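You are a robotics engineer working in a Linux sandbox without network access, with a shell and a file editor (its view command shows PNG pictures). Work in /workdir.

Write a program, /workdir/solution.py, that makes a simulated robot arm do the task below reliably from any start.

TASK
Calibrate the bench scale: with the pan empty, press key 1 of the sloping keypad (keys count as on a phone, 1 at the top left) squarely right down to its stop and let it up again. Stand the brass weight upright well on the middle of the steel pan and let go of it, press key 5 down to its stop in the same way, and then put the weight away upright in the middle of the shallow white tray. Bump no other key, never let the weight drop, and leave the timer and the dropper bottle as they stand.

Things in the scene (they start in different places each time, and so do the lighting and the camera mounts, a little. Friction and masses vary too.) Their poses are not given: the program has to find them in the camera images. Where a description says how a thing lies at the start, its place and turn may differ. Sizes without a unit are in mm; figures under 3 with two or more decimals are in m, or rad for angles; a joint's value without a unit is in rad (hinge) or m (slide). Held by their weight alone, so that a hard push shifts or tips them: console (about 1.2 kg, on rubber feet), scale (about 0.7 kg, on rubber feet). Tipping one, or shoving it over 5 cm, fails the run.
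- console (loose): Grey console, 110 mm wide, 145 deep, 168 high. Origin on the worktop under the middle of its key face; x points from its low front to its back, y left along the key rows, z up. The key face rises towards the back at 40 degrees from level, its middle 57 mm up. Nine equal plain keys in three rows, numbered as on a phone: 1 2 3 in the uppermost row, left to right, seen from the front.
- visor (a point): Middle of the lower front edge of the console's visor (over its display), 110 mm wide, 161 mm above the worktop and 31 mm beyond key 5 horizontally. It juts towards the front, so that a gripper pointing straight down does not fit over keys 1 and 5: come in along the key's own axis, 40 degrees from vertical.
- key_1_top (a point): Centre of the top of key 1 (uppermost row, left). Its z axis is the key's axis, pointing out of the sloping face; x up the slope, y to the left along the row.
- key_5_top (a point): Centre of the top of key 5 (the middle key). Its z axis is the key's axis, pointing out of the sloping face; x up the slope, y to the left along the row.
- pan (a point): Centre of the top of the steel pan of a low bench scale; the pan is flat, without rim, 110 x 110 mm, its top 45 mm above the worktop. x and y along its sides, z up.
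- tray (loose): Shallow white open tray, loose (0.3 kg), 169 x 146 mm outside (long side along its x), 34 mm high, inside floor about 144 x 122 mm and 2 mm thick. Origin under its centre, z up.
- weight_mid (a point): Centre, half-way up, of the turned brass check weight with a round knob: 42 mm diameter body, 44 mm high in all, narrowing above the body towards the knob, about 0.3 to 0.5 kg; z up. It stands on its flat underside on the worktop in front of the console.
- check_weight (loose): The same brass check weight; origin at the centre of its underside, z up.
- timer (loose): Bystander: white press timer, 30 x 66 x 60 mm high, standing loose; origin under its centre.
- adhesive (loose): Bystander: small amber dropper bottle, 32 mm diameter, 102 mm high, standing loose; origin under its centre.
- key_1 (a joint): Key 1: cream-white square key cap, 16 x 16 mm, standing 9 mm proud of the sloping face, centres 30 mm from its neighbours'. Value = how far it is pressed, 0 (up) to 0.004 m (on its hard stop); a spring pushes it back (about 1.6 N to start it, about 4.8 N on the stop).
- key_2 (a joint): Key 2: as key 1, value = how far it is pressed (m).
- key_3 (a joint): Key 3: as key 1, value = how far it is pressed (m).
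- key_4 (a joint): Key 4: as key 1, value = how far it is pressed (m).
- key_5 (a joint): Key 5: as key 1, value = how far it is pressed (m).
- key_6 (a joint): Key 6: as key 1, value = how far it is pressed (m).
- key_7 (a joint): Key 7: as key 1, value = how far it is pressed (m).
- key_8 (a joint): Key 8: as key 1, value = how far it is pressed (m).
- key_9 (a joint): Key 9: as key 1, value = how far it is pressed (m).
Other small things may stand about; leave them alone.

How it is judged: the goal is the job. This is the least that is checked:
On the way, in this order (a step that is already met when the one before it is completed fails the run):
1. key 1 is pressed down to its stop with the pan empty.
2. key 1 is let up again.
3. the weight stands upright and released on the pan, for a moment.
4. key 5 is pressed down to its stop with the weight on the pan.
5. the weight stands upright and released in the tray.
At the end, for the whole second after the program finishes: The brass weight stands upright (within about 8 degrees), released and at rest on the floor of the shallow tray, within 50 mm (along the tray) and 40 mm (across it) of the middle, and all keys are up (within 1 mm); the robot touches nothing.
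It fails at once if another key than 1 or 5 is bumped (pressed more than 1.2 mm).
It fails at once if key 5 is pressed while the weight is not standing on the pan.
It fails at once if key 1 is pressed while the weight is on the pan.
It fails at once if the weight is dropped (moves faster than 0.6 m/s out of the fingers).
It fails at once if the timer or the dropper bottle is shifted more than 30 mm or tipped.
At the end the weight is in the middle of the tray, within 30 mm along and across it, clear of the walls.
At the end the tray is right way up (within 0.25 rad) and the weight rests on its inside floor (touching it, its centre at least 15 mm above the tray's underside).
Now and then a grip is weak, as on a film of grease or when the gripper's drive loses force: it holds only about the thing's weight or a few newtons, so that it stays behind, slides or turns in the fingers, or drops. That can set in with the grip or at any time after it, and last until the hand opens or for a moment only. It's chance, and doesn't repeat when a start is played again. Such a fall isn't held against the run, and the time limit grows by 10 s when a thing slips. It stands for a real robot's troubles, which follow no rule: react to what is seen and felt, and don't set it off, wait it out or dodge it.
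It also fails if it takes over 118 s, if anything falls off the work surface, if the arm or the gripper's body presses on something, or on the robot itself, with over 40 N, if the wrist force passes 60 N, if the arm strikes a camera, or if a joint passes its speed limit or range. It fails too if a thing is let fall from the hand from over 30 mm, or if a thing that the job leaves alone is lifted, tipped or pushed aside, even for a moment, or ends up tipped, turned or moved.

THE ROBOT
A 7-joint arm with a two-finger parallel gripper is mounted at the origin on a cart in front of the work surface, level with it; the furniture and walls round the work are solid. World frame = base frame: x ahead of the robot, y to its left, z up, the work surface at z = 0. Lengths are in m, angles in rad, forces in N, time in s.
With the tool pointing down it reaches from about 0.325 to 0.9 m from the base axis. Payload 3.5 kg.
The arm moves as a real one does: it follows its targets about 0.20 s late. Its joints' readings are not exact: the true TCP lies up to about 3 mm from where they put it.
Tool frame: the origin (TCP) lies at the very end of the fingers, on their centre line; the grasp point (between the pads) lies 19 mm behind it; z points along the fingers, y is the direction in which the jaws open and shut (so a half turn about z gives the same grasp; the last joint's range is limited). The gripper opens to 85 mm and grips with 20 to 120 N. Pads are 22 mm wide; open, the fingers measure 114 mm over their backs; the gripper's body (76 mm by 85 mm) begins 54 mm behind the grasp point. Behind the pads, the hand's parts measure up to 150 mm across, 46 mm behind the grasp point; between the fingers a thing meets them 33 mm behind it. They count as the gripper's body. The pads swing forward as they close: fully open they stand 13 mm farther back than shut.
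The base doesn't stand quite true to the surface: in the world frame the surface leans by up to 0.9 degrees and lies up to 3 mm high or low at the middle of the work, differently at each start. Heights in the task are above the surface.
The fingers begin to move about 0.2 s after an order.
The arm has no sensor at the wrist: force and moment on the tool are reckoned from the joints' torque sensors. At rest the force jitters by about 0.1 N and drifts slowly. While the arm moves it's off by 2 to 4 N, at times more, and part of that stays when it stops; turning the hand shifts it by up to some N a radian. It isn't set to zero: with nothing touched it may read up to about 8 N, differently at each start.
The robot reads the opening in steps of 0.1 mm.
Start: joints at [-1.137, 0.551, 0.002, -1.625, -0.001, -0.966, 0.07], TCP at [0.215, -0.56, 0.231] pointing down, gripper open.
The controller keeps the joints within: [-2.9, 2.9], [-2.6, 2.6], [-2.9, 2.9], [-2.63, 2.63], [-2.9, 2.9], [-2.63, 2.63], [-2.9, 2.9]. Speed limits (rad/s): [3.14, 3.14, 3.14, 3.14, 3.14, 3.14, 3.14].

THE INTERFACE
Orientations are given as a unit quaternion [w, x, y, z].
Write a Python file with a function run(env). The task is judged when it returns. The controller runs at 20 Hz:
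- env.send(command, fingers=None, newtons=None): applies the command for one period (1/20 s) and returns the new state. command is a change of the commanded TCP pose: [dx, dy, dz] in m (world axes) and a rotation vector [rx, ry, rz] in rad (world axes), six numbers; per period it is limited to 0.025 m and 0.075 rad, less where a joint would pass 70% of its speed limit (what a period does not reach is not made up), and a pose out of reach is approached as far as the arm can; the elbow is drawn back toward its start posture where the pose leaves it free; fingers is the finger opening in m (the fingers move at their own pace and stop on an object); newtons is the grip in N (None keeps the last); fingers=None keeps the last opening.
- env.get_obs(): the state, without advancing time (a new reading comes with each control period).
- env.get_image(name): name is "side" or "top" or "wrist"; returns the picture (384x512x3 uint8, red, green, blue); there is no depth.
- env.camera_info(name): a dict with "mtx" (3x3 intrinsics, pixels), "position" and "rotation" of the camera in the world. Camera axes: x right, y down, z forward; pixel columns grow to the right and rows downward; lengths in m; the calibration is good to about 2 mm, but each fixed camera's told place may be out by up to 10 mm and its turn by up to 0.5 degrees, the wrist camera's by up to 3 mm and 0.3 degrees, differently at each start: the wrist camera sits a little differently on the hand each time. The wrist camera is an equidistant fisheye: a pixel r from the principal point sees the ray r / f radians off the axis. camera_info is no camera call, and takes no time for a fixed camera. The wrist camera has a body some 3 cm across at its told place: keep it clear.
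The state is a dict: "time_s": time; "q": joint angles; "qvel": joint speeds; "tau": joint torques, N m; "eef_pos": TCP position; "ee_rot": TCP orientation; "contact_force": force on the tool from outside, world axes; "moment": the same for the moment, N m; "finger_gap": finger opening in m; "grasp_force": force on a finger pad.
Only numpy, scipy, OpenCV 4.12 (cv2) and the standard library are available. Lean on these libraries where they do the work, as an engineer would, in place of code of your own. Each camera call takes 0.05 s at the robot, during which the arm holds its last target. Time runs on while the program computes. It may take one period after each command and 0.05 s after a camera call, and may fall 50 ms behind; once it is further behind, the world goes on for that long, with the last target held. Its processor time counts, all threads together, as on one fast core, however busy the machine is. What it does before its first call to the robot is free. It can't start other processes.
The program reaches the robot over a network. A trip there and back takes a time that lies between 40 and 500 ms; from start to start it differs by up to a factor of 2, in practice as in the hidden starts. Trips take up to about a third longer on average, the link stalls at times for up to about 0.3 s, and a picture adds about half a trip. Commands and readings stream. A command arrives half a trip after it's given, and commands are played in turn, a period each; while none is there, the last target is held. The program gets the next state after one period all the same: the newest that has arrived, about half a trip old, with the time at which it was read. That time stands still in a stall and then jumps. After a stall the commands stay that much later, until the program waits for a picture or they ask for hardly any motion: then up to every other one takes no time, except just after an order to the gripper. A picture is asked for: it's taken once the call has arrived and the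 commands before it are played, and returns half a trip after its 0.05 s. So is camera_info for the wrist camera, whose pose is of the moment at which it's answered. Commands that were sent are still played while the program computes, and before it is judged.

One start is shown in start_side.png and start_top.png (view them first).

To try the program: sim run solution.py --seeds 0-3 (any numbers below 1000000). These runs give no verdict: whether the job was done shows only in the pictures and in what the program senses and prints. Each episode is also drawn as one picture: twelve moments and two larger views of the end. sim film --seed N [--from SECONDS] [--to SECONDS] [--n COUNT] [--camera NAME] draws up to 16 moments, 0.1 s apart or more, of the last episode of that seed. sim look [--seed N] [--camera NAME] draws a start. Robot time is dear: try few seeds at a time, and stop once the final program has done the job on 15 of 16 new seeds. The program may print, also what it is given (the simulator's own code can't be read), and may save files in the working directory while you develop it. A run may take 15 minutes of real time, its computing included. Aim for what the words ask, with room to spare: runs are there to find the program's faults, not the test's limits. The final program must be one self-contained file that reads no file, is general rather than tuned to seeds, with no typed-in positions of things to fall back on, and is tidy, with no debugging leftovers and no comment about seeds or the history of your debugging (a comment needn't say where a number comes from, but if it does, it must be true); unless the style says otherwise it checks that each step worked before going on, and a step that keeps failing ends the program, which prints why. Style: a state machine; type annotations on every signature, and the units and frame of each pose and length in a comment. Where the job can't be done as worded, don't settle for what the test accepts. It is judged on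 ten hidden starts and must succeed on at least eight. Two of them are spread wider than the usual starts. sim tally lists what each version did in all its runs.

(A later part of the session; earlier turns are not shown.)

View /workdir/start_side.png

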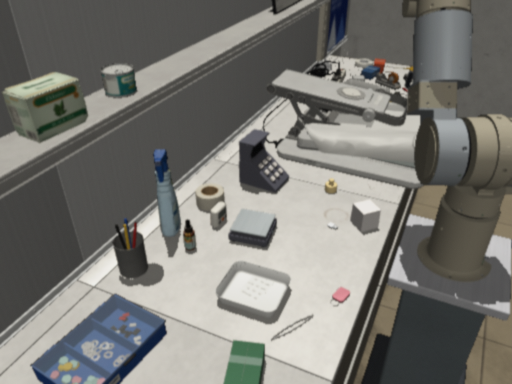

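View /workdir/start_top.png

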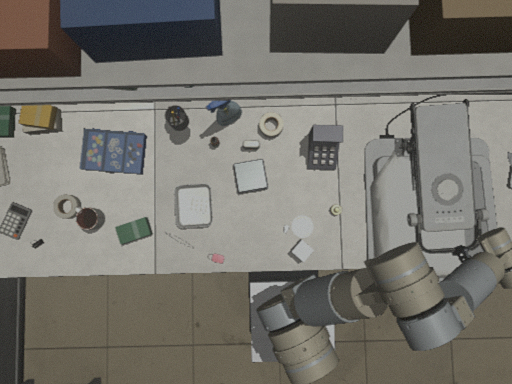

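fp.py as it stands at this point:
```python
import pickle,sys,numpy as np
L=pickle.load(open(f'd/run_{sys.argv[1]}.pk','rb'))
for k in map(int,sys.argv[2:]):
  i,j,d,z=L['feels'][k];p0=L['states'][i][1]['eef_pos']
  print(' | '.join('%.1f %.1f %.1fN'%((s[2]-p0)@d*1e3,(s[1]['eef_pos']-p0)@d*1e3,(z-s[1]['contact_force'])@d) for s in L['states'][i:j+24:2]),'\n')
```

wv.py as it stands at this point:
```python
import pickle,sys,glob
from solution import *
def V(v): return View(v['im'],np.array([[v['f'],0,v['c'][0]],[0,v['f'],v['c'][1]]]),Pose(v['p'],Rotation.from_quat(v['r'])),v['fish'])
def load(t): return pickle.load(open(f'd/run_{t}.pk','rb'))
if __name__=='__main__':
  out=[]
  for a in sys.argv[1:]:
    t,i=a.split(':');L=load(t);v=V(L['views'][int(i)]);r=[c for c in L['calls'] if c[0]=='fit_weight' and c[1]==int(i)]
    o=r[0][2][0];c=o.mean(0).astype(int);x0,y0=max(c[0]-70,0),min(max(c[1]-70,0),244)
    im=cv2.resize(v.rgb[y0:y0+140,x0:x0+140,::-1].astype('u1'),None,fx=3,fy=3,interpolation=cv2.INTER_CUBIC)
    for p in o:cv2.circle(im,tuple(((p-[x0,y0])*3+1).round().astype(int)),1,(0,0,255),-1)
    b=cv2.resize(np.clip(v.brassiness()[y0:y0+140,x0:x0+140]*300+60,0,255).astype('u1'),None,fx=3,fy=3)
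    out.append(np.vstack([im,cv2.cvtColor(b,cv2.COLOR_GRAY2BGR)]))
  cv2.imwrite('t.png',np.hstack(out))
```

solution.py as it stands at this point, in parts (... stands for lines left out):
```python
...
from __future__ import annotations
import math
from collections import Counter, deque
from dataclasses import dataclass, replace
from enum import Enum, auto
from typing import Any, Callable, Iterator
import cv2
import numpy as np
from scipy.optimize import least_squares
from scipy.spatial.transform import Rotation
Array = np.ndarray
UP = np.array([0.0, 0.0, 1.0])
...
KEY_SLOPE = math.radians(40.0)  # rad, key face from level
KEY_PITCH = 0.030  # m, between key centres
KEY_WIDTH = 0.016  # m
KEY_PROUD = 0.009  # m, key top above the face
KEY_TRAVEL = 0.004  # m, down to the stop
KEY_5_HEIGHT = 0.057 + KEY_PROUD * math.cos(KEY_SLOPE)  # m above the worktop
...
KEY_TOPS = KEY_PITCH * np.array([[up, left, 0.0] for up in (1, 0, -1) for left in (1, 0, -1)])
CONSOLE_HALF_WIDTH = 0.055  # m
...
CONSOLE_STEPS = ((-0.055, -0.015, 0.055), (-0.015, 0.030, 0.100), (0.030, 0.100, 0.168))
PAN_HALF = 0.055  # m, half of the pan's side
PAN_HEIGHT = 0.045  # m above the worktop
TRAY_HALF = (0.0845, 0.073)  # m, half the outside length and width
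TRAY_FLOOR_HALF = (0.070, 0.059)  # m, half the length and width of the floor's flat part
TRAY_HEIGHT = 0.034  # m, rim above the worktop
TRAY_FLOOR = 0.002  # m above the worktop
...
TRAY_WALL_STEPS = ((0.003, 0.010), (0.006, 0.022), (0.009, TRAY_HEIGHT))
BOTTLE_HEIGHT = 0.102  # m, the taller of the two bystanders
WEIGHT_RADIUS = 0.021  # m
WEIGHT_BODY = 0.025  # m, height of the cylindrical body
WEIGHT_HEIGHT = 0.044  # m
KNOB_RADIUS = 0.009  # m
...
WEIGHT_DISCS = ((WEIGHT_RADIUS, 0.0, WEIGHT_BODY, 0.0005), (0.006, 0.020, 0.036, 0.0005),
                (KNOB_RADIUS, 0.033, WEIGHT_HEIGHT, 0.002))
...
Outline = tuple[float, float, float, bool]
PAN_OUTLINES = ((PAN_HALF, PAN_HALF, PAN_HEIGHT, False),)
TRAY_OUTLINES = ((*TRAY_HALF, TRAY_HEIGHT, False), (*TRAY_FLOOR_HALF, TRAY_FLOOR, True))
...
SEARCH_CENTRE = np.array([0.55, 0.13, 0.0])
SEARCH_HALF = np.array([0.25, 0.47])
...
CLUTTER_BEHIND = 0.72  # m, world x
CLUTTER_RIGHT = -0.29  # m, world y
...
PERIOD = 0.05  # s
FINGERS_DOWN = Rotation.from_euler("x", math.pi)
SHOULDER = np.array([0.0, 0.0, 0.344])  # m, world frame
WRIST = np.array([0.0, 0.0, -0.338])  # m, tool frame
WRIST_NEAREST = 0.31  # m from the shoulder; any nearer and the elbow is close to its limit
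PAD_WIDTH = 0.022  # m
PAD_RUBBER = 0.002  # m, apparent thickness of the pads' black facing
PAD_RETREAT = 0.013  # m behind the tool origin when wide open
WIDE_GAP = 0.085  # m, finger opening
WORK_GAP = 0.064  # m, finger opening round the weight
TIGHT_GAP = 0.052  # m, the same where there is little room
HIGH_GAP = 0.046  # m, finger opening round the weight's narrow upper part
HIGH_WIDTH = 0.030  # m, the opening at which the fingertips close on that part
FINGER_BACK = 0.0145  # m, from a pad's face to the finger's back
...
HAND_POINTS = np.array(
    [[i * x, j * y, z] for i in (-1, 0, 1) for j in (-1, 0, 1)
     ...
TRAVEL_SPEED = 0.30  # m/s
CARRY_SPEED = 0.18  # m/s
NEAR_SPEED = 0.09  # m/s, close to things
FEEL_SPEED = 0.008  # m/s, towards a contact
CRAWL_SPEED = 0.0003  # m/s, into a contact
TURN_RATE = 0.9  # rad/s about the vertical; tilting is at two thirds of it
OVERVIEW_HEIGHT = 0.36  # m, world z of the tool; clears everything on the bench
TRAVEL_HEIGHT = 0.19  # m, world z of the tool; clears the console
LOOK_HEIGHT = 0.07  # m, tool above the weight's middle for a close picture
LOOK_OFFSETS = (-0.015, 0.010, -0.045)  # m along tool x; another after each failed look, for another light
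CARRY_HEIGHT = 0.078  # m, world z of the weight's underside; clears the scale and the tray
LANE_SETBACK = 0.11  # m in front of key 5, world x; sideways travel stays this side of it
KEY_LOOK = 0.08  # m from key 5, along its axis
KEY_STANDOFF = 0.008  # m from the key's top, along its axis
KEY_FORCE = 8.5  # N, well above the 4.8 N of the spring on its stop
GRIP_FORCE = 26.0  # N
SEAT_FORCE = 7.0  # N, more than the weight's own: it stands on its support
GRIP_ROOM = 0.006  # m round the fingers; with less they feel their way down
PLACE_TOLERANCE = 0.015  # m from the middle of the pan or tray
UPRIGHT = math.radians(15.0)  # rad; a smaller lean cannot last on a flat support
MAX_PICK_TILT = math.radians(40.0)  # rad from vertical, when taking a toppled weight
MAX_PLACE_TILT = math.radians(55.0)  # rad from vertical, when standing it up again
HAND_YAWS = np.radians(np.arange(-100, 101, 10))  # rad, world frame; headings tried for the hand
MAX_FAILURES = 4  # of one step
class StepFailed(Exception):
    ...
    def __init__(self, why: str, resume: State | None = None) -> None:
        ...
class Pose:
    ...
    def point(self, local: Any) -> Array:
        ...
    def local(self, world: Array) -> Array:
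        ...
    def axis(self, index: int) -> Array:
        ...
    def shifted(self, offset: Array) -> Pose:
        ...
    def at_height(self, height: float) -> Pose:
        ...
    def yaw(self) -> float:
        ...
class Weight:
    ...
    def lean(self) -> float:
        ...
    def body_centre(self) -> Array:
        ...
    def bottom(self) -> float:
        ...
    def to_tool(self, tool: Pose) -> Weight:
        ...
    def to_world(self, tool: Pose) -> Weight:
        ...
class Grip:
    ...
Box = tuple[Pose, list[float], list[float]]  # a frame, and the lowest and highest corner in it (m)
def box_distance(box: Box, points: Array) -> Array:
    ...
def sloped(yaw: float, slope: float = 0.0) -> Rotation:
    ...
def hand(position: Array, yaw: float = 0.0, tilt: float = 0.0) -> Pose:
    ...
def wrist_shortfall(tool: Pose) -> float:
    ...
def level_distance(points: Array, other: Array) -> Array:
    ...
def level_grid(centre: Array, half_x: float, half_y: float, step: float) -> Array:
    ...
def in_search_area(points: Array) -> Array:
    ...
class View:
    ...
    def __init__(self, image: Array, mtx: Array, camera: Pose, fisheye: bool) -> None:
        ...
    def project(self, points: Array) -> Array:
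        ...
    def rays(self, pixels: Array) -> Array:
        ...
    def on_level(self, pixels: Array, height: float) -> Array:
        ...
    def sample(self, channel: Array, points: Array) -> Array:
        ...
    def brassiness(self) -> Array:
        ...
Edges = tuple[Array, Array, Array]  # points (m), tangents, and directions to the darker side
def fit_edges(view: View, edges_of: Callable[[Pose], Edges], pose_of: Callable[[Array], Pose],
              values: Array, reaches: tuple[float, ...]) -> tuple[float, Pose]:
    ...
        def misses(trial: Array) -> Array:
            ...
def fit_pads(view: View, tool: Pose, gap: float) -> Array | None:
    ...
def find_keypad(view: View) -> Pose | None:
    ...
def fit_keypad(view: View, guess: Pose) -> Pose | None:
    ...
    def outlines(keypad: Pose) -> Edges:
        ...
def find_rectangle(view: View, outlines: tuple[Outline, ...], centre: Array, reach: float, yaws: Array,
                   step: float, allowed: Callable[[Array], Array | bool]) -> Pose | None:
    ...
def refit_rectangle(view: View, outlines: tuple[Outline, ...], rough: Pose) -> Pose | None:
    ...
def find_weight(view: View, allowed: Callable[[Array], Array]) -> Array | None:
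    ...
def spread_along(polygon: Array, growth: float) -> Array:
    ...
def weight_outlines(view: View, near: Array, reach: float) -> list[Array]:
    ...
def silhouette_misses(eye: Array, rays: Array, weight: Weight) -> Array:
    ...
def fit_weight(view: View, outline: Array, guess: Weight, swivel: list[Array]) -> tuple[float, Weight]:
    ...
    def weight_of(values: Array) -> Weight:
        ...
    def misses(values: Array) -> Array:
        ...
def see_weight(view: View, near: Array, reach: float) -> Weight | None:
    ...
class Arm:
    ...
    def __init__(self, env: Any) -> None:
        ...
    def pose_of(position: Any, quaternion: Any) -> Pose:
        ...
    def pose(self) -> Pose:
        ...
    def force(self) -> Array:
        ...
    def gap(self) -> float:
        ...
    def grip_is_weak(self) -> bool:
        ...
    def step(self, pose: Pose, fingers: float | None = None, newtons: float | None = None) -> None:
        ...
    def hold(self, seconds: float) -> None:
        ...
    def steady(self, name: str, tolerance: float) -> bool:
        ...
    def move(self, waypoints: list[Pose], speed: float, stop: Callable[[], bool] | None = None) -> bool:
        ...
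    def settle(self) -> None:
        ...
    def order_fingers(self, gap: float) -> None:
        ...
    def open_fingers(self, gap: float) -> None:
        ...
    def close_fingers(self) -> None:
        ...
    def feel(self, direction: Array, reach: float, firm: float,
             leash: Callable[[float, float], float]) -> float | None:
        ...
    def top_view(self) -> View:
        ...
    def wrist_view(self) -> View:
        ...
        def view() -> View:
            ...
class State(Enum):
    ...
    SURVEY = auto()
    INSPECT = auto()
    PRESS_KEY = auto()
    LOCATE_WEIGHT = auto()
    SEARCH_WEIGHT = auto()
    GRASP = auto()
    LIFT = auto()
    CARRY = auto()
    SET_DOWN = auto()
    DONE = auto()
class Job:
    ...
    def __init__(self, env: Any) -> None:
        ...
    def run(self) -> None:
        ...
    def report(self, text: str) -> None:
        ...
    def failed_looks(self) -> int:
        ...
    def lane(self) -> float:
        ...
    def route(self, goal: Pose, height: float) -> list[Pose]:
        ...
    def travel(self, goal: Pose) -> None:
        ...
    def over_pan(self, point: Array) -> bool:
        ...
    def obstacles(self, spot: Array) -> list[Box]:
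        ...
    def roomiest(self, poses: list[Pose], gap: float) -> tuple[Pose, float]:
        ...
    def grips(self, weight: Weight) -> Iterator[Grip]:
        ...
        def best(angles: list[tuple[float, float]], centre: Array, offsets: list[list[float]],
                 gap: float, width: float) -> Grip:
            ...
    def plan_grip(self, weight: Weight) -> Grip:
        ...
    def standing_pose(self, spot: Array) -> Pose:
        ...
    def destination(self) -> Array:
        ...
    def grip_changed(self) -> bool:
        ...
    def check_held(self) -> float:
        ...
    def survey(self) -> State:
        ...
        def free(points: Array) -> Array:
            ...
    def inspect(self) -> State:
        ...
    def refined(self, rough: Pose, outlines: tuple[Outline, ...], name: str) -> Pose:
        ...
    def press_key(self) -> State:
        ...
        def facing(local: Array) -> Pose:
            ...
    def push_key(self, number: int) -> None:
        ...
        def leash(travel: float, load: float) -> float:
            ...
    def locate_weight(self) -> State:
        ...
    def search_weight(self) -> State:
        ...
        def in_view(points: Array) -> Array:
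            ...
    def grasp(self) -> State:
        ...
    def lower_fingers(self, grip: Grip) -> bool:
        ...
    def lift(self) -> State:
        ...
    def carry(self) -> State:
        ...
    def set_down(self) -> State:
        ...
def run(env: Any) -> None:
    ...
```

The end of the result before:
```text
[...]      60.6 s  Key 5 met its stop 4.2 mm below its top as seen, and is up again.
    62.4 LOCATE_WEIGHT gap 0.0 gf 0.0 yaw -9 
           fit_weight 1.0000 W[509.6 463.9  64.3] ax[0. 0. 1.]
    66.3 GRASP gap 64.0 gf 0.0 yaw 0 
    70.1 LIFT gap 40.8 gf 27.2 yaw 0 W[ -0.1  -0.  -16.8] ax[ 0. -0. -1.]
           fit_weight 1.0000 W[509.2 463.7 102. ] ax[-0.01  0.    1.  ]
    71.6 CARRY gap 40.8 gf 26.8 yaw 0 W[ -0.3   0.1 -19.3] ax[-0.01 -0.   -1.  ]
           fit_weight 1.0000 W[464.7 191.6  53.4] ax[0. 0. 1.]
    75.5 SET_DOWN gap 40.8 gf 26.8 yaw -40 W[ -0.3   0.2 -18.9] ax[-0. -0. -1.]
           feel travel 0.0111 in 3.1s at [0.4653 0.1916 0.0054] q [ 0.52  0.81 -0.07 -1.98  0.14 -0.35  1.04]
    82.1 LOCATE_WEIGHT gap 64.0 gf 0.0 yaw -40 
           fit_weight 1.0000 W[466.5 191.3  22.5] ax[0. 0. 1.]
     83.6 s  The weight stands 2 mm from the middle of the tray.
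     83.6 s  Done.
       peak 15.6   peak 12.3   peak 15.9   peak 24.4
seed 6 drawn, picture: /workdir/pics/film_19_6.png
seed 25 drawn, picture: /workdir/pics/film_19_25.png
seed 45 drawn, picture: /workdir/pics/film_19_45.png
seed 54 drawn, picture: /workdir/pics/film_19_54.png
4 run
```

```bash
cd /workdir; python3 fp.py 366389 0 2 | cut -c 700-; python3 fp.py 365933 2 | cut -c 300-; python3 - <<'E'
from wv import *
L=load('363407')
for a,b in((27.6,30.3),(38.8,41.2),(49.8,52)):
    print(' | '.join('%.1f z%.0f g%.1f f%.0f Fz%.1f'%(s[1]['time_s'],s[1]['eef_pos'][2]*1e3,s[1]['finger_gap']*1e3,s[1]['grasp_force'],s[1]['contact_force'][2]) for s in L['states'][::2] if a<s[1]['time_s']<b),'\n')
E
sim film --seed 54 --from 28.4 --to 30 --n 8 --camera wrist
```

```bash
cd /workdir; sleep 20; ls -t pics | head -3
```

```text
14.3 13.4 4.6N | 14.4 13.5 4.8N | 14.5 13.7 5.1N | 14.6 13.8 5.0N | 14.8 14.0 6.3N | 14.9 14.0 7.9N | 14.9 14.1 9.6N | 14.9 14.1 11.2N | 14.9 14.2 9.6N | 14.9 14.3 10.2N | 14.4 14.4 11.1N | 11.7 14.5 11.0N | 6.7 14.5 10.8N | 2.2 14.5 10.7N | 0.4 14.4 10.3N | 0.3 14.3 4.8N | 0.3 11.2 1.3N | 0.3 7.2 -0.8N | 0.3 3.3 -1.6N 

| 14.3 13.5 6.4N | 14.4 13.7 6.5N | 14.5 13.8 7.3N | 14.6 13.8 7.9N | 14.7 13.9 8.1N | 14.7 13.9 8.5N | 14.8 14.0 9.0N | 14.8 14.0 9.7N | 14.8 14.1 9.9N | 14.7 14.1 9.9N | 13.3 14.2 10.1N | 9.2 14.2 10.1N | 4.0 14.2 10.2N | 0.9 14.2 10.2N | 0.2 13.9 3.7N | 0.2 11.6 1.0N | 0.2 6.7 -1.9N | 0.2 3.5 -2.1N 

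| 11.6 10.4 3.5N | 11.6 11.0 3.8N | 12.0 11.3 4.2N | 12.2 11.4 4.2N | 12.3 11.5 4.2N | 12.3 11.6 4.3N | 12.6 11.9 4.4N | 12.8 12.0 5.9N | 12.9 12.1 7.1N | 12.9 12.1 8.0N | 13.0 12.1 10.4N | 13.0 12.2 13.4N | 13.0 12.2 14.5N | 13.0 12.2 15.3N | 12.5 12.2 15.7N | 9.8 12.3 15.8N | 5.2 12.3 15.9N | 1.5 12.2 15.7N | 0.2 12.2 12.8N | 0.2 11.2 3.0N | 0.2 8.7 0.7N | 0.2 4.0 -1.1N | 0.2 2.0 -0.4N 

27.7 z-1 g64.0 f0 Fz1.9 | 27.8 z-1 g64.0 f0 Fz2.0 | 27.9 z-1 g64.0 f0 Fz2.2 | 27.9 z-1 g64.0 f0 Fz2.2 | 28.1 z-1 g64.0 f0 Fz2.1 | 28.2 z-1 g64.0 f0 Fz2.3 | 28.3 z-1 g55.8 f0 Fz2.2 | 28.4 z-1 g42.1 f4 Fz9.1 | 28.5 z-1 g41.0 f27 Fz5.7 | 28.6 z-1 g41.0 f27 Fz1.9 | 28.7 z-1 g41.0 f27 Fz4.2 | 28.8 z-1 g41.0 f27 Fz5.1 | 28.9 z-1 g41.0 f27 Fz4.8 | 29.0 z-1 g41.0 f27 Fz4.5 | 29.1 z-1 g41.0 f27 Fz1.6 | 29.2 z0 g40.8 f26 Fz-1.2 | 29.3 z5 g40.6 f26 Fz-1.2 | 29.4 z14 g40.2 f26 Fz-1.5 | 29.5 z23 g35.9 f27 Fz26.7 | 29.6 z33 g23.7 f28 Fz29.7 | 29.7 z42 g11.2 f2 Fz6.0 | 29.8 z49 g0.1 f0 Fz1.1 | 29.9 z57 g0.0 f0 Fz2.5 | 30.0 z60 g0.0 f0 Fz2.3 | 30.1 z61 g0.0 f0 Fz1.6 | 30.2 z61 g0.0 f0 Fz1.5 | 30.3 z61 g0.0 f0 Fz1.2 

38.9 z-2 g64.0 f0 Fz2.5 | 39.0 z-2 g64.0 f0 Fz2.6 | 39.1 z-2 g64.0 f0 Fz2.6 | 39.2 z-2 g58.2 f0 Fz2.3 | 39.3 z-2 g42.1 f3 Fz8.9 | 39.4 z-2 g40.8 f27 Fz2.8 | 39.5 z-2 g40.8 f28 Fz5.8 | 39.6 z-2 g40.8 f28 Fz6.0 | 39.7 z-2 g40.8 f28 Fz5.3 | 39.8 z-2 g40.8 f28 Fz5.5 | 39.9 z-2 g40.8 f28 Fz5.1 | 40.0 z-2 g40.8 f27 Fz-0.6 | 40.1 z1 g40.7 f27 Fz-1.3 | 40.2 z6 g40.6 f27 Fz-1.9 | 40.3 z13 g40.2 f26 Fz-2.3 | 40.4 z24 g35.2 f27 Fz26.8 | 40.5 z34 g22.4 f28 Fz28.6 | 40.6 z43 g9.1 f0 Fz1.9 | 40.7 z51 g0.0 f0 Fz1.5 | 40.8 z58 g0.0 f0 Fz1.6 | 40.9 z60 g0.0 f0 Fz1.3 | 41.0 z60 g0.0 f0 Fz1.3 | 41.1 z61 g0.0 f0 Fz1.3 | 41.2 z61 g0.0 f0 Fz1.2 

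49.8 z-2 g64.0 f0 Fz2.3 | 50.0 z-2 g59.3 f0 Fz1.9 | 50.1 z-2 g40.8 f26 Fz10.0 | 50.1 z-2 g40.8 f28 Fz8.5 | 50.3 z-2 g40.8 f28 Fz5.9 | 50.4 z-2 g40.8 f28 Fz5.9 | 50.5 z-2 g40.8 f28 Fz6.4 | 50.6 z-2 g40.8 f28 Fz7.0 | 50.7 z-2 g40.8 f28 Fz5.8 | 50.7 z-2 g40.8 f27 Fz1.4 | 50.9 z0 g40.8 f27 Fz-2.9 | 51.0 z8 g40.8 f27 Fz-4.1 | 51.1 z16 g40.8 f27 Fz-3.4 | 51.2 z25 g40.8 f27 Fz-3.6 | 51.3 z33 g40.8 f27 Fz-2.5 | 51.4 z43 g40.8 f27 Fz-3.5 | 51.5 z52 g40.8 f27 Fz-3.1 | 51.6 z61 g40.8 f27 Fz-3.8 | 51.7 z69 g40.8 f27 Fz-3.5 | 51.8 z76 g40.8 f27 Fz-3.8 | 51.9 z80 g40.8 f27 Fz-4.1 | 52.0 z82 g40.8 f27 Fz-4.0 

picture: /workdir/pics/part_4_54.png
```

```text
part_4_54.png
film_19_54.png
film_19_45.png
```

```bash
cd /workdir; python3 fp.py 366389 2; sed -i 's/^KEY_FORCE = 8.5 /KEY_FORCE = 10.0 /' solution.py; sed -n '1,/^class Job/p' solution.py; awk 'length>120{print FILENAME": "FNR}' solution.py
```

```text
0.6 0.0 -0.3N | 1.4 0.0 -0.3N | 2.2 0.1 -0.5N | 3.0 0.1 -0.6N | 3.6 0.1 -0.6N | 3.7 0.6 -0.4N | 4.5 1.3 -0.3N | 5.3 2.1 0.4N | 6.0 2.7 0.5N | 6.3 3.1 0.7N | 6.8 3.7 0.8N | 7.6 4.3 1.0N | 8.2 5.1 1.1N | 9.0 5.7 1.2N | 9.5 6.2 1.4N | 9.9 6.6 1.0N | 10.5 7.3 1.0N | 10.9 7.7 1.1N | 11.5 8.7 0.5N | 11.6 9.2 0.6N | 11.6 9.6 2.2N | 11.6 10.1 2.2N | 11.6 10.4 2.2N | 11.7 11.1 2.7N | 12.1 11.3 3.1N | 12.2 11.4 3.1N | 12.2 11.5 3.1N | 12.3 11.6 3.2N | 12.4 11.7 3.4N | 12.7 11.9 3.6N | 12.8 12.0 3.7N | 12.9 12.1 3.8N | 13.0 12.3 4.0N | 13.1 12.4 4.0N | 13.3 12.6 4.2N | 13.5 12.7 4.5N | 13.6 12.8 4.6N | 13.7 12.9 4.5N | 13.8 13.0 4.6N | 13.9 13.2 4.5N | 14.1 13.3 4.5N | 14.2 13.4 4.7N | 14.3 13.5 5.3N | 14.3 13.5 6.4N | 14.4 13.7 6.5N | 14.5 13.8 7.3N | 14.6 13.8 7.9N | 14.7 13.9 8.1N | 14.7 13.9 8.5N | 14.8 14.0 9.0N | 14.8 14.0 9.7N | 14.8 14.1 9.9N | 14.7 14.1 9.9N | 13.3 14.2 10.1N | 9.2 14.2 10.1N | 4.0 14.2 10.2N | 0.9 14.2 10.2N | 0.2 13.9 3.7N | 0.2 11.6 1.0N | 0.2 6.7 -1.9N | 0.2 3.5 -2.1N 

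"""Calibrate the bench scale: key 1, weight on the pan, key 5, weight into the tray.

The top camera gives a rough layout, the wrist camera refines each thing before it is
touched, and every contact is made slowly and confirmed by force.

Units: m, rad, N, s. World frame: robot base, x ahead, y left, z up.
Tool frame: origin at the fingertips, z along the fingers, y across the jaws, x to the camera.
Keypad frame: top of key 5, x up the slope, y left along the row, z out of the face.
Pan and tray frames: on the worktop under their centres, z up.
"""
from __future__ import annotations

import math
from collections import Counter, deque
from dataclasses import dataclass, replace
from enum import Enum, auto
from typing import Any, Callable, Iterator

import cv2
import numpy as np
from scipy.optimize import least_squares
from scipy.spatial.transform import Rotation

Array = np.ndarray
UP = np.array([0.0, 0.0, 1.0])

# ---------------------------------------------------------------- the things
KEY_SLOPE = math.radians(40.0)  # rad, key face from level
KEY_PITCH = 0.030  # m, between key centres
KEY_WIDTH = 0.016  # m
KEY_PROUD = 0.009  # m, key top above the face
KEY_TRAVEL = 0.004  # m, down to the stop
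KEY_5_HEIGHT = 0.057 + KEY_PROUD * math.cos(KEY_SLOPE)  # m above the worktop
# Tops of keys 1 to 9 (m, keypad frame).
KEY_TOPS = KEY_PITCH * np.array([[up, left, 0.0] for up in (1, 0, -1) for left in (1, 0, -1)])
CONSOLE_HALF_WIDTH = 0.055  # m
# The console as three steps: front and back (m, level distance beyond key 5) and height (m).
CONSOLE_STEPS = ((-0.055, -0.015, 0.055), (-0.015, 0.030, 0.100), (0.030, 0.100, 0.168))
PAN_HALF = 0.055  # m, half of the pan's side
PAN_HEIGHT = 0.045  # m above the worktop
TRAY_HALF = (0.0845, 0.073)  # m, half the outside length and width
TRAY_FLOOR_HALF = (0.070, 0.059)  # m, half the length and width of the floor's flat part
TRAY_HEIGHT = 0.034  # m, rim above the worktop
TRAY_FLOOR = 0.002  # m above the worktop
# The sloping wall as steps: distance beyond the floor's flat part, and height (m).
TRAY_WALL_STEPS = ((0.003, 0.010), (0.006, 0.022), (0.009, TRAY_HEIGHT))
BOTTLE_HEIGHT = 0.102  # m, the taller of the two bystanders
WEIGHT_RADIUS = 0.021  # m
WEIGHT_BODY = 0.025  # m, height of the cylindrical body
WEIGHT_HEIGHT = 0.044  # m
KNOB_RADIUS = 0.009  # m
# Body, neck and knob: radius, bottom, top and rounding of the edges (m, from the underside).
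WEIGHT_DISCS = ((WEIGHT_RADIUS, 0.0, WEIGHT_BODY, 0.0005), (0.006, 0.020, 0.036, 0.0005),
                (KNOB_RADIUS, 0.033, WEIGHT_HEIGHT, 0.002))
# An outline: half length, half width and height (m, the thing's own frame), and
# whether its inside is always the brighter side.
Outline = tuple[float, float, float, bool]
PAN_OUTLINES = ((PAN_HALF, PAN_HALF, PAN_HEIGHT, False),)
TRAY_OUTLINES = ((*TRAY_HALF, TRAY_HEIGHT, False), (*TRAY_FLOOR_HALF, TRAY_FLOOR, True))
# The part of the worktop that is searched: centre and half sizes (m, world frame).
SEARCH_CENTRE = np.array([0.55, 0.13, 0.0])
SEARCH_HALF = np.array([0.25, 0.47])
# Down at the worktop the hand prefers to keep out of the clutter beyond these lines.
CLUTTER_BEHIND = 0.72  # m, world x
CLUTTER_RIGHT = -0.29  # m, world y

# ----------------------------------------------------------------- the robot
PERIOD = 0.05  # s
FINGERS_DOWN = Rotation.from_euler("x", math.pi)
SHOULDER = np.array([0.0, 0.0, 0.344])  # m, world frame
WRIST = np.array([0.0, 0.0, -0.338])  # m, tool frame
WRIST_NEAREST = 0.31  # m from the shoulder; any nearer and the elbow is close to its limit
PAD_WIDTH = 0.022  # m
PAD_RUBBER = 0.002  # m, apparent thickness of the pads' black facing
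PAD_RETREAT = 0.013  # m behind the tool origin when wide open
WIDE_GAP = 0.085  # m, finger opening
WORK_GAP = 0.064  # m, finger opening round the weight
TIGHT_GAP = 0.052  # m, the same where there is little room
HIGH_GAP = 0.046  # m, finger opening round the weight's narrow upper part
HIGH_WIDTH = 0.030  # m, the opening at which the fingertips close on that part
FINGER_BACK = 0.0145  # m, from a pad's face to the finger's back
# Points on the linkage, the body, the wrist and the camera (m, tool frame).
HAND_POINTS = np.array(
    [[i * x, j * y, z] for i in (-1, 0, 1) for j in (-1, 0, 1)
     for x, y, z in ((0.020, 0.075, -0.060), (0.038, 0.043, -0.070), (0.045, 0.045, -0.140),
                     (0.050, 0.050, -0.220), (0.070, 0.070, -0.280), (0.090, 0.090, -0.340))]
    + [[0.074 + x, -0.024 + y, -0.125] for x, y in ((0.02, 0), (0, 0.02), (0, -0.02))])

# ------------------------------------------------------------------ the plan
TRAVEL_SPEED = 0.30  # m/s
CARRY_SPEED = 0.18  # m/s
NEAR_SPEED = 0.09  # m/s, close to things
FEEL_SPEED = 0.008  # m/s, towards a contact
CRAWL_SPEED = 0.0003  # m/s, into a contact
TURN_RATE = 0.9  # rad/s about the vertical; tilting is at two thirds of it
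OVERVIEW_HEIGHT = 0.36  # m, world z of the tool; clears everything on the bench
TRAVEL_HEIGHT = 0.19  # m, world z of the tool; clears the console
LOOK_HEIGHT = 0.07  # m, tool above the weight's middle for a close picture
LOOK_OFFSETS = (-0.015, 0.010, -0.045)  # m along tool x; another after each failed look, for another light
CARRY_HEIGHT = 0.078  # m, world z of the weight's underside; clears the scale and the tray
LANE_SETBACK = 0.11  # m in front of key 5, world x; sideways travel stays this side of it
KEY_LOOK = 0.08  # m from key 5, along its axis
KEY_STANDOFF = 0.008  # m from the key's top, along its axis
KEY_FORCE = 10.0  # N, well above the 4.8 N of the spring on its stop
GRIP_FORCE = 26.0  # N
SEAT_FORCE = 7.0  # N, more than the weight's own: it stands on its support
GRIP_ROOM = 0.006  # m round the fingers; with less they feel their way down
PLACE_TOLERANCE = 0.015  # m from the middle of the pan or tray
UPRIGHT = math.radians(15.0)  # rad; a smaller lean cannot last on a flat support
MAX_PICK_TILT = math.radians(40.0)  # rad from vertical, when taking a toppled weight
MAX_PLACE_TILT = math.radians(55.0)  # rad from vertical, when standing it up again
HAND_YAWS = np.radians(np.arange(-100, 101, 10))  # rad, world frame; headings tried for the hand
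MAX_FAILURES = 4  # of one step


class StepFailed(Exception):
    """A step did not have its effect; resume names the state to go on from."""

    def __init__(self, why: str, resume: State | None = None) -> None:
        super().__init__(why)
        self.resume = resume


# ------------------------------------------------------------------ geometry
@dataclass(frozen=True)
class Pose:
    """A frame in the world frame: position in m, and orientation."""

    position: Array
    rotation: Rotation

    def point(self, local: Any) -> Array:
        """World position (m) of points given in this frame (m)."""
        return self.position + np.asarray(local) @ self.rotation.as_matrix().T

    def local(self, world: Array) -> Array:
        """Position in this frame (m) of world points (m)."""
        return (world - self.position) @ self.rotation.as_matrix()

    def axis(self, index: int) -> Array:
        """One of the frame's unit axes, in the world frame."""
        return self.rotation.as_matrix()[:, index]

    def shifted(self, offset: Array) -> Pose:
        """The same frame moved by an offset (m, world axes)."""
        return Pose(self.position + offset, self.rotation)

    def at_height(self, height: float) -> Pose:
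        """The same frame moved to world z = height (m)."""
        return self.shifted((height - self.position[2]) * UP)

    def yaw(self) -> float:
        """Heading of the x axis (rad, about world z)."""
        return math.atan2(self.axis(0)[1], self.axis(0)[0])


@dataclass(frozen=True)
class Weight:
    """The weight's centre half-way up (m) and its unit axis towards the knob, in one frame."""

    middle: Array
    axis: Array

    def lean(self) -> float:
        """Angle (rad) between the axis and the frame's z."""
        return math.acos(np.clip(self.axis[2], -1.0, 1.0))

    def body_centre(self) -> Array:
        """Centre of the cylindrical body (m)."""
        return self.middle - (WEIGHT_HEIGHT - WEIGHT_BODY) / 2 * self.axis

    def bottom(self) -> float:
        """z of the lowest point (m)."""
        return min(self.middle[2] + (height - WEIGHT_HEIGHT / 2) * self.axis[2] - radius * math.sin(self.lean())
                   for radius, bottom, top, _ in WEIGHT_DISCS for height in (bottom, top))

    def to_tool(self, tool: Pose) -> Weight:
        """From the world frame into the tool frame."""
        return Weight(tool.local(self.middle), tool.rotation.inv().apply(self.axis))

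    def to_world(self, tool: Pose) -> Weight:
        """From the tool frame into the world frame."""
        return Weight(tool.point(self.middle), tool.rotation.apply(self.axis))


@dataclass(frozen=True)
class Grip:
    """A tool pose (world frame), the finger openings before and on the weight, and the room to spare (m)."""

    pose: Pose
    open_gap: float
    width: float
    room: float


Box = tuple[Pose, list[float], list[float]]  # a frame, and the lowest and highest corner in it (m)


def box_distance(box: Box, points: Array) -> Array:
    """Distance (m) of world points (m) from a box; negative inside it."""
    frame, low, high = box
    beyond = np.maximum(low - frame.local(points), frame.local(points) - high)
    return np.linalg.norm(np.maximum(beyond, 0.0), axis=-1) + np.minimum(beyond.max(axis=-1), 0.0)


def sloped(yaw: float, slope: float = 0.0) -> Rotation:
    """A frame whose x axis heads along yaw and rises by slope (rad, world frame)."""
    return Rotation.from_euler("ZY", [yaw, -slope])


def hand(position: Array, yaw: float = 0.0, tilt: float = 0.0) -> Pose:
    """Tool pose at position (m, world frame), fingers tilted from straight down towards yaw (rad)."""
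    return Pose(position, sloped(yaw, tilt) * FINGERS_DOWN)


def wrist_shortfall(tool: Pose) -> float:
    """By how much (m) a tool pose (world frame) brings the wrist too near the shoulder."""
    return max(WRIST_NEAREST - float(np.linalg.norm(tool.point(WRIST) - SHOULDER)), 0.0)


def level_distance(points: Array, other: Array) -> Array:
    """Distance (m) in the world x-y plane."""
    return np.linalg.norm((points - other)[..., :2], axis=-1)


def level_grid(centre: Array, half_x: float, half_y: float, step: float) -> Array:
    """Level grid of world points (m) round centre; x runs along the rows."""
    xs, ys = (np.arange(-int(half / step), int(half / step) + 1) * step for half in (half_x, half_y))
    return centre + np.stack(np.meshgrid(xs, ys, [0.0]), axis=-1)[:, :, 0]


def in_search_area(points: Array) -> Array:
    """Whether world points (m) lie over the searched part of the worktop."""
    return np.all(np.abs(points - SEARCH_CENTRE)[..., :2] < SEARCH_HALF, axis=-1)


# -------------------------------------------------------------------- vision
class View:
    """A picture with the camera's intrinsics and its pose in the world frame."""

    def __init__(self, image: Array, mtx: Array, camera: Pose, fisheye: bool) -> None:
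        self.rgb = image.astype(np.float32)
        self.log_grey = np.log(self.rgb.mean(axis=2) + 5.0)
        self.focal = float(mtx[0][0])  # pixels
        self.centre = np.array([mtx[0][2], mtx[1][2]])  # pixels
        self.camera = camera
        self.fisheye = fisheye

    def project(self, points: Array) -> Array:
        """Pixels of world points (m)."""
        local = self.camera.local(points)
        radius = np.maximum(np.hypot(local[..., 0], local[..., 1]), 1e-9)
        gain = np.arctan2(radius, local[..., 2]) / radius if self.fisheye else 1.0 / local[..., 2]
        return self.centre + self.focal * local[..., :2] * gain[..., None]

    def rays(self, pixels: Array) -> Array:
        """Unit rays (world frame) through pixels."""
        flat = (pixels - self.centre) / self.focal
        radius = np.maximum(np.linalg.norm(flat, axis=-1, keepdims=True), 1e-9)
        angle = radius if self.fisheye else np.arctan(radius)
        local = np.concatenate([flat / radius * np.sin(angle), np.cos(angle)], axis=-1)
        return local @ self.camera.rotation.as_matrix().T

    def on_level(self, pixels: Array, height: float) -> Array:
        """World points (m) seen at pixels, taken to lie at world z = height (m)."""
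        rays = self.rays(pixels)
        return self.camera.position + rays * (height - self.camera.position[2]) / rays[..., 2:]

    def sample(self, channel: Array, points: Array) -> Array:
        """Values of a picture channel at a two-dimensional array of world points (m)."""
        pixels = self.project(points).astype(np.float32)
        return cv2.remap(channel, pixels, None, cv2.INTER_LINEAR, borderMode=cv2.BORDER_REPLICATE)

    def brassiness(self) -> Array:
        """How much yellower than the prevailing tint each pixel is; shadows cancel out."""
        red, green, blue = np.moveaxis(np.log(self.rgb + 3.0), 2, 0)
        lit = self.log_grey >= np.percentile(self.log_grey, 60)
        yellow, redness = 0.5 * (red + green) - blue, red - green
        yellow, redness = yellow - np.median(yellow[lit]), redness - np.median(redness[lit])
        off_hue = np.maximum(np.abs(redness + 0.04) - 0.4 * np.abs(yellow) - 0.12, 0.0)
        return np.where(self.rgb.max(axis=2) > 30, yellow - 2.0 * off_hue, 0.0).astype(np.float32)


Edges = tuple[Array, Array, Array]  # points (m), tangents, and directions to the darker side


def fit_edges(view: View, edges_of: Callable[[Pose], Edges], pose_of: Callable[[Array], Pose],
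              values: Array, reaches: tuple[float, ...]) -> tuple[float, Pose]:
    """Fit a model's edges, given in its own frame, to the brightness steps of a picture.

    Each round looks reach pixels to either side. Returns the share of the edge points
    that agree with the fit, and the model's pose in the world frame.
    """
    share = 0.0
    for reach in reaches:
        pose = pose_of(values)
        points, tangents, darker = edges_of(pose)
< truncated lines 300-413 >
...row, column] - centre), sloped(yaw))
    return best


def refit_rectangle(view: View, outlines: tuple[Outline, ...], rough: Pose) -> Pose | None:
    """Frame of a rectangular thing that is near its rough frame, from a wrist picture."""
    yaws = rough.yaw() + np.radians(np.arange(-12.0, 12.1, 1.5))
    return find_rectangle(view, outlines, rough.position, 0.04, yaws, 0.0015, lambda points: True)


def find_weight(view: View, allowed: Callable[[Array], Array]) -> Array | None:
    """Rough middle of the weight (m, world frame): the best round brass-coloured spot."""
    step = 0.003  # m per cell of the rectified worktop
    grid = level_grid(SEARCH_CENTRE + WEIGHT_HEIGHT / 2 * UP, *(SEARCH_HALF + 0.03), step)
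    grey = view.sample(view.log_grey, grid)
    brass = np.clip(view.sample(view.brassiness(), grid), -0.2, 0.6)
    brass *= np.clip(2.0 * (grey - np.median(grey) + 1.0), 0.0, 1.0)
    cells = np.mgrid[-12:13, -12:13] * step
    radius, sector = np.hypot(*cells), np.floor(np.arctan2(*cells) / (math.pi / 3)) % 6
    contrasts = []
    for index in range(6):
        disc = (sector == index) & (radius < 0.9 * WEIGHT_RADIUS)
        ring = (sector == index) & (radius > 1.25 * WEIGHT_RADIUS) & (radius < 1.7 * WEIGHT_RADIUS)
        contrasts.append(cv2.filter2D(brass, -1, disc / disc.sum() - ring / ring.sum()))
    score = 0.5 * (np.mean(contrasts, axis=0) + np.min(contrasts, axis=0)) * allowed(grid)
    _, top, _, (column, row) = cv2.minMaxLoc(score)
    return grid[row, column] if top > 0.04 else None


def spread_along(polygon: Array, growth: float) -> Array:
    """Evenly spaced points round a polygon (pixels), moved outwards by growth (pixels)."""
    ring = np.vstack([polygon, polygon[:1]]).astype(float)
    lengths = np.append(0.0, np.cumsum(np.linalg.norm(np.diff(ring, axis=0), axis=1)))
    stations = np.linspace(0.0, lengths[-1], 60, endpoint=False)
    points = np.column_stack([np.interp(stations, lengths, column) for column in ring.T])
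    outward = points - points.mean(axis=0)
    return points + growth * outward / np.linalg.norm(outward, axis=1, keepdims=True)


def weight_outlines(view: View, near: Array, reach: float) -> list[Array]:
    """Pixels round the weight-sized brass patch within reach (m) of near (m, world frame).

    Highlights wash the colour out, so the strict outline is followed by its convex hull
    and by the same two at a lower threshold.
    """
    brass = cv2.GaussianBlur(view.brassiness(), (0, 0), 0.7)
    scale = view.focal / np.linalg.norm(near - view.camera.position)  # pixels per m
    centre, radius = view.project(near), WEIGHT_RADIUS * scale
    region = np.zeros(brass.shape, np.uint8)
    cv2.circle(region, (int(centre[0]), int(centre[1])), int(reach * scale + 1.5 * radius), 1, -1)
    level = float(np.max(cv2.blur(brass, (int(radius), int(radius))) * region))
    bridge = cv2.getStructuringElement(cv2.MORPH_ELLIPSE, (2 * int(radius / 5) + 1,) * 2)
    outlines = []
    for fraction, growth in ((0.55, 0.5), (0.3, -0.3)):  # of the level; pixels to the true edge
        mask = ((brass > max(fraction * level, 0.05)) * region).astype(np.uint8)
        mask = cv2.morphologyEx(cv2.morphologyEx(mask, cv2.MORPH_OPEN, np.ones((3, 3), np.uint8)),
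                                cv2.MORPH_CLOSE, bridge)
        contours, _ = cv2.findContours(mask, cv2.RETR_EXTERNAL, cv2.CHAIN_APPROX_NONE)
        patches = [contour for contour in contours
                   if 0.45 < cv2.contourArea(cv2.convexHull(contour)) / (math.pi * radius ** 2) < 3.0]
        if patches:
            patch = min(patches, key=lambda pixels: np.linalg.norm(pixels.mean(axis=0) - centre))
            outlines += [spread_along(polygon[:, 0], growth) for polygon in (patch, cv2.convexHull(patch))]
    return outlines


def silhouette_misses(eye: Array, rays: Array, weight: Weight) -> Array:
    """By how much (m) rays from eye (m, world frame) pass the weight; negative if through it."""
    depths = (rays @ (weight.middle - eye))[:, None] + np.linspace(-0.032, 0.032, 44)
    points = eye - weight.middle + depths[..., None] * rays[:, None]
    along = points @ weight.axis
    radial = np.sqrt(np.maximum(np.sum(points ** 2, axis=-1) - along ** 2, 0.0))
    distances = []
    for radius, bottom, top, rounding in WEIGHT_DISCS:
        out = radial - radius + rounding
        over = np.abs(along + (WEIGHT_HEIGHT - bottom - top) / 2) - (top - bottom) / 2 + rounding
        outside = np.hypot(np.maximum(out, 0), np.maximum(over, 0))
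        distances.append(outside + np.minimum(np.maximum(out, over), 0) - rounding)
    return np.min(distances, axis=(0, 2))


def fit_weight(view: View, outline: Array, guess: Weight, swivel: list[Array]) -> tuple[float, Weight]:
    """Fit the weight (world frame) to its outline; it may turn about the swivel axes.

    Returns the share of the outline that agrees with the fit, and the weight.
    """
    rays, axes = view.rays(outline), np.reshape(swivel, (-1, 3))

    def weight_of(values: Array) -> Weight:
        return Weight(values[:3], Rotation.from_rotvec(values[3:] @ axes).apply(guess.axis))

    def misses(values: Array) -> Array:
        return 1000.0 * silhouette_misses(view.camera.position, rays, weight_of(values))

    values = np.append(view.on_level(outline.mean(axis=0), guess.middle[2]), np.zeros(len(axes)))
    units = np.append(np.full(3, 0.01), np.full(len(axes), 0.3))
    for tolerance in (2.0, 0.5):  # mm
        values = least_squares(misses, values, loss="cauchy", f_scale=tolerance, x_scale=units,
                               ftol=1e-3, max_nfev=25).x
    return float(np.mean(np.abs(misses(values)) < 0.9)), weight_of(values)


def see_weight(view: View, near: Array, reach: float) -> Weight | None:
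    """The weight (world frame), standing or toppled, within reach (m) of near (m, world frame)."""
    outlines = weight_outlines(view, near, reach)
    standing_share, standing = 0.0, None
    for outline in outlines:
        share, weight = fit_weight(view, outline, Weight(near, UP), [])
        if share > 0.85:
            return weight
        if share > standing_share:
            standing_share, standing = share, weight
    frames = [Pose(near, sloped(yaw, slope)) for yaw in np.radians(np.arange(0, 360, 60)) for slope in (-0.5, 0.4)]
    for outline in outlines[::2]:  # a hull would hide the neck
        share, weight = max((fit_weight(view, outline, Weight(near, frame.axis(0)), [frame.axis(1), UP])
                             for frame in frames), key=lambda fit: fit[0])
        if share > max(0.8, standing_share + 0.15) and weight.lean() > UPRIGHT:
            return weight
    return standing if standing_share > 0.6 else None


# ----------------------------------------------------------------------- arm
class Arm:
    """Smooth motion, gripping, feeling and looking, over a delayed link."""

    def __init__(self, env: Any) -> None:
        self.env = env
        self.state = env.get_obs()
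        self.recent = deque([self.state], maxlen=40)
        self.target = self.pose()  # the commanded tool pose, world frame
        self.free_force = self.force()  # N, world axes; the reading when last at rest on target
        info = env.camera_info("wrist")
        camera = self.pose_of(info["position"], info["rotation"])
        self.mtx = info["mtx"]
        self.mount_position = self.target.local(camera.position)  # m, tool frame
        self.mount_rotation = self.target.rotation.inv() * camera.rotation
        self.mount_corrected = False

    @staticmethod
    def pose_of(position: Any, quaternion: Any) -> Pose:
        """Pose from a position (m, world frame) and a [w, x, y, z] quaternion."""
        return Pose(np.array(position, float), Rotation.from_quat(quaternion, scalar_first=True))

    def pose(self) -> Pose:
        """The tool pose as last read (world frame)."""
        return self.pose_of(self.state["eef_pos"], self.state["ee_rot"])

    def force(self) -> Array:
        """Force on the tool (N, world axes); only its changes mean anything."""
        return np.mean([state["contact_force"] for state in list(self.recent)[-2:]], axis=0)

    def gap(self) -> float:
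        """Finger opening (m)."""
        return float(self.state["finger_gap"])

    def grip_is_weak(self) -> bool:
        """Whether the pads press with far less than the ordered force."""
        return bool(self.state["grasp_force"] < GRIP_FORCE / 3)

    def step(self, pose: Pose, fingers: float | None = None, newtons: float | None = None) -> None:
        """Command a tool pose (world frame), and optionally the fingers (m, N), for one period."""
        turn = (pose.rotation * self.target.rotation.inv()).as_rotvec()
        self.state = self.env.send(np.append(pose.position - self.target.position, turn), fingers, newtons)
        self.target = pose
        self.recent.append(self.state)

    def hold(self, seconds: float) -> None:
        """Keep the commanded pose."""
        for _ in range(round(seconds / PERIOD)):
            self.step(self.target)

    def steady(self, name: str, tolerance: float) -> bool:
        """Whether a reading has stayed within tolerance (m) for 0.15 s of the robot's time."""
        for state in reversed(self.recent):
            if np.linalg.norm(np.subtract(state[name], self.state[name])) > tolerance:
                return False
            if self.state["time_s"] - state["time_s"] >= 0.15:
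                return True
        return False

    def move(self, waypoints: list[Pose], speed: float, stop: Callable[[], bool] | None = None) -> bool:
        """Follow waypoints (world frame) at speed (m/s), corners rounded; False if stopped."""
        knots = np.array([np.append(pose.position, (pose.rotation * FINGERS_DOWN.inv()).as_euler("ZYX"))
                          for pose in [self.target, *waypoints]])
        legs = np.diff(knots, axis=0)
        durations = np.maximum(np.linalg.norm(legs[:, :3], axis=1) / speed,
                               np.linalg.norm(legs[:, 3:] * [1.0, 1.5, 1.5], axis=1) / TURN_RATE)
        times = np.append(0.0, np.cumsum(durations + 1e-6))
        window = np.hanning(11)[1:-1]
        clock = np.arange(2 - len(window), math.ceil(times[-1] / PERIOD) + len(window)) * PERIOD
        path = np.column_stack([np.convolve(np.interp(clock, times, column), window / window.sum(), "valid")
                                for column in knots.T])
        for row in path:
            self.step(Pose(row[:3], Rotation.from_euler("ZYX", row[3:]) * FINGERS_DOWN))
            if stop is not None and stop():
                return False
        return True

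    def settle(self) -> None:
        """Wait until the tool rests at its target, making up any shortfall."""
        for _ in range(3):
            began = self.state["time_s"]
            while self.state["time_s"] < began + 3.0:
                self.step(self.target)
                if self.steady("eef_pos", 0.0004):
                    pose = self.pose()
                    if (np.linalg.norm(pose.position - self.target.position) < 0.001
                            and (pose.rotation * self.target.rotation.inv()).magnitude() < 0.006):
                        self.free_force = self.force()
                        return
                    if self.state["time_s"] > began + 1.3:
                        break
            if np.linalg.norm(self.force() - self.free_force) > 20.0:
                self.step(self.pose())
                raise StepFailed("the hand presses on something")
            goal, self.target = self.target, self.pose()
            self.move([goal], NEAR_SPEED)
        raise StepFailed("the arm does not reach its target")

    def order_fingers(self, gap: float) -> None:
        """Start the fingers towards an opening (m)."""
        self.step(self.target, gap, GRIP_FORCE)

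    def open_fingers(self, gap: float) -> None:
        """Open the fingers to gap (m) and wait for them."""
        self.order_fingers(gap)
        began = self.state["time_s"]
        while self.gap() < gap - 0.004:
            if self.state["time_s"] > began + 3.0:
                raise StepFailed("the fingers do not open")
            self.step(self.target)

    def close_fingers(self) -> None:
        """Close the fingers and wait until they have come to rest."""
        opening, began = self.gap(), self.state["time_s"]
        self.order_fingers(0.0)
        while self.state["time_s"] < began + 2.5:
            self.step(self.target)
            if self.gap() < opening - 0.003 and self.steady("finger_gap", 0.0004):
                break

    def feel(self, direction: Array, reach: float, firm: float,
             leash: Callable[[float, float], float]) -> float | None:
        """Advance from rest along a unit direction (world frame) until resisted by firm (N).

        Readings come late, so beyond leash(travel, load) (m, N to m) the command only
        crawls; that bounds the force. Returns the travel (m) at which it was
        resisted, or None if it was not within reach (m).
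        """
        start, origin, zero = self.target, self.pose().position, self.force()
        ordered = 0.0  # m along direction
        for _ in range(round(14.0 / PERIOD)):
            travel = float((self.pose().position - origin) @ direction)
            load = float((zero - self.force()) @ direction)
            if load > firm:
                return travel
            if travel > reach:
                break
            ordered += float(np.clip(leash(travel, load) - ordered, CRAWL_SPEED * PERIOD, FEEL_SPEED * PERIOD))
            self.step(start.shifted(ordered * direction))
        return None

    def top_view(self) -> View:
        """A picture from the top camera."""
        info = self.env.camera_info("top")
        return View(self.env.get_image("top"), info["mtx"], self.pose_of(info["position"], info["rotation"]), False)

    def wrist_view(self) -> View:
        """A wrist picture taken at rest; the first with open fingers corrects the camera's mount."""
        self.settle()
        image, tool = self.env.get_image("wrist"), self.pose()

        def view() -> View:
            camera = Pose(tool.point(self.mount_position), tool.rotation * self.mount_rotation)
            return View(image, self.mtx, camera, True)

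        if not self.mount_corrected and self.gap() > WIDE_GAP - 0.001:
            shift = fit_pads(view(), tool, self.gap())
            if shift is not None:
                self.mount_position = self.mount_position - shift
                self.mount_corrected = True
        return view()


# ----------------------------------------------------------------------- job
class State(Enum):
    """The steps of the job."""

    SURVEY = auto()
    INSPECT = auto()
    PRESS_KEY = auto()
    LOCATE_WEIGHT = auto()
    SEARCH_WEIGHT = auto()
    GRASP = auto()
    LIFT = auto()
    CARRY = auto()
    SET_DOWN = auto()
    DONE = auto()


class Job:
```

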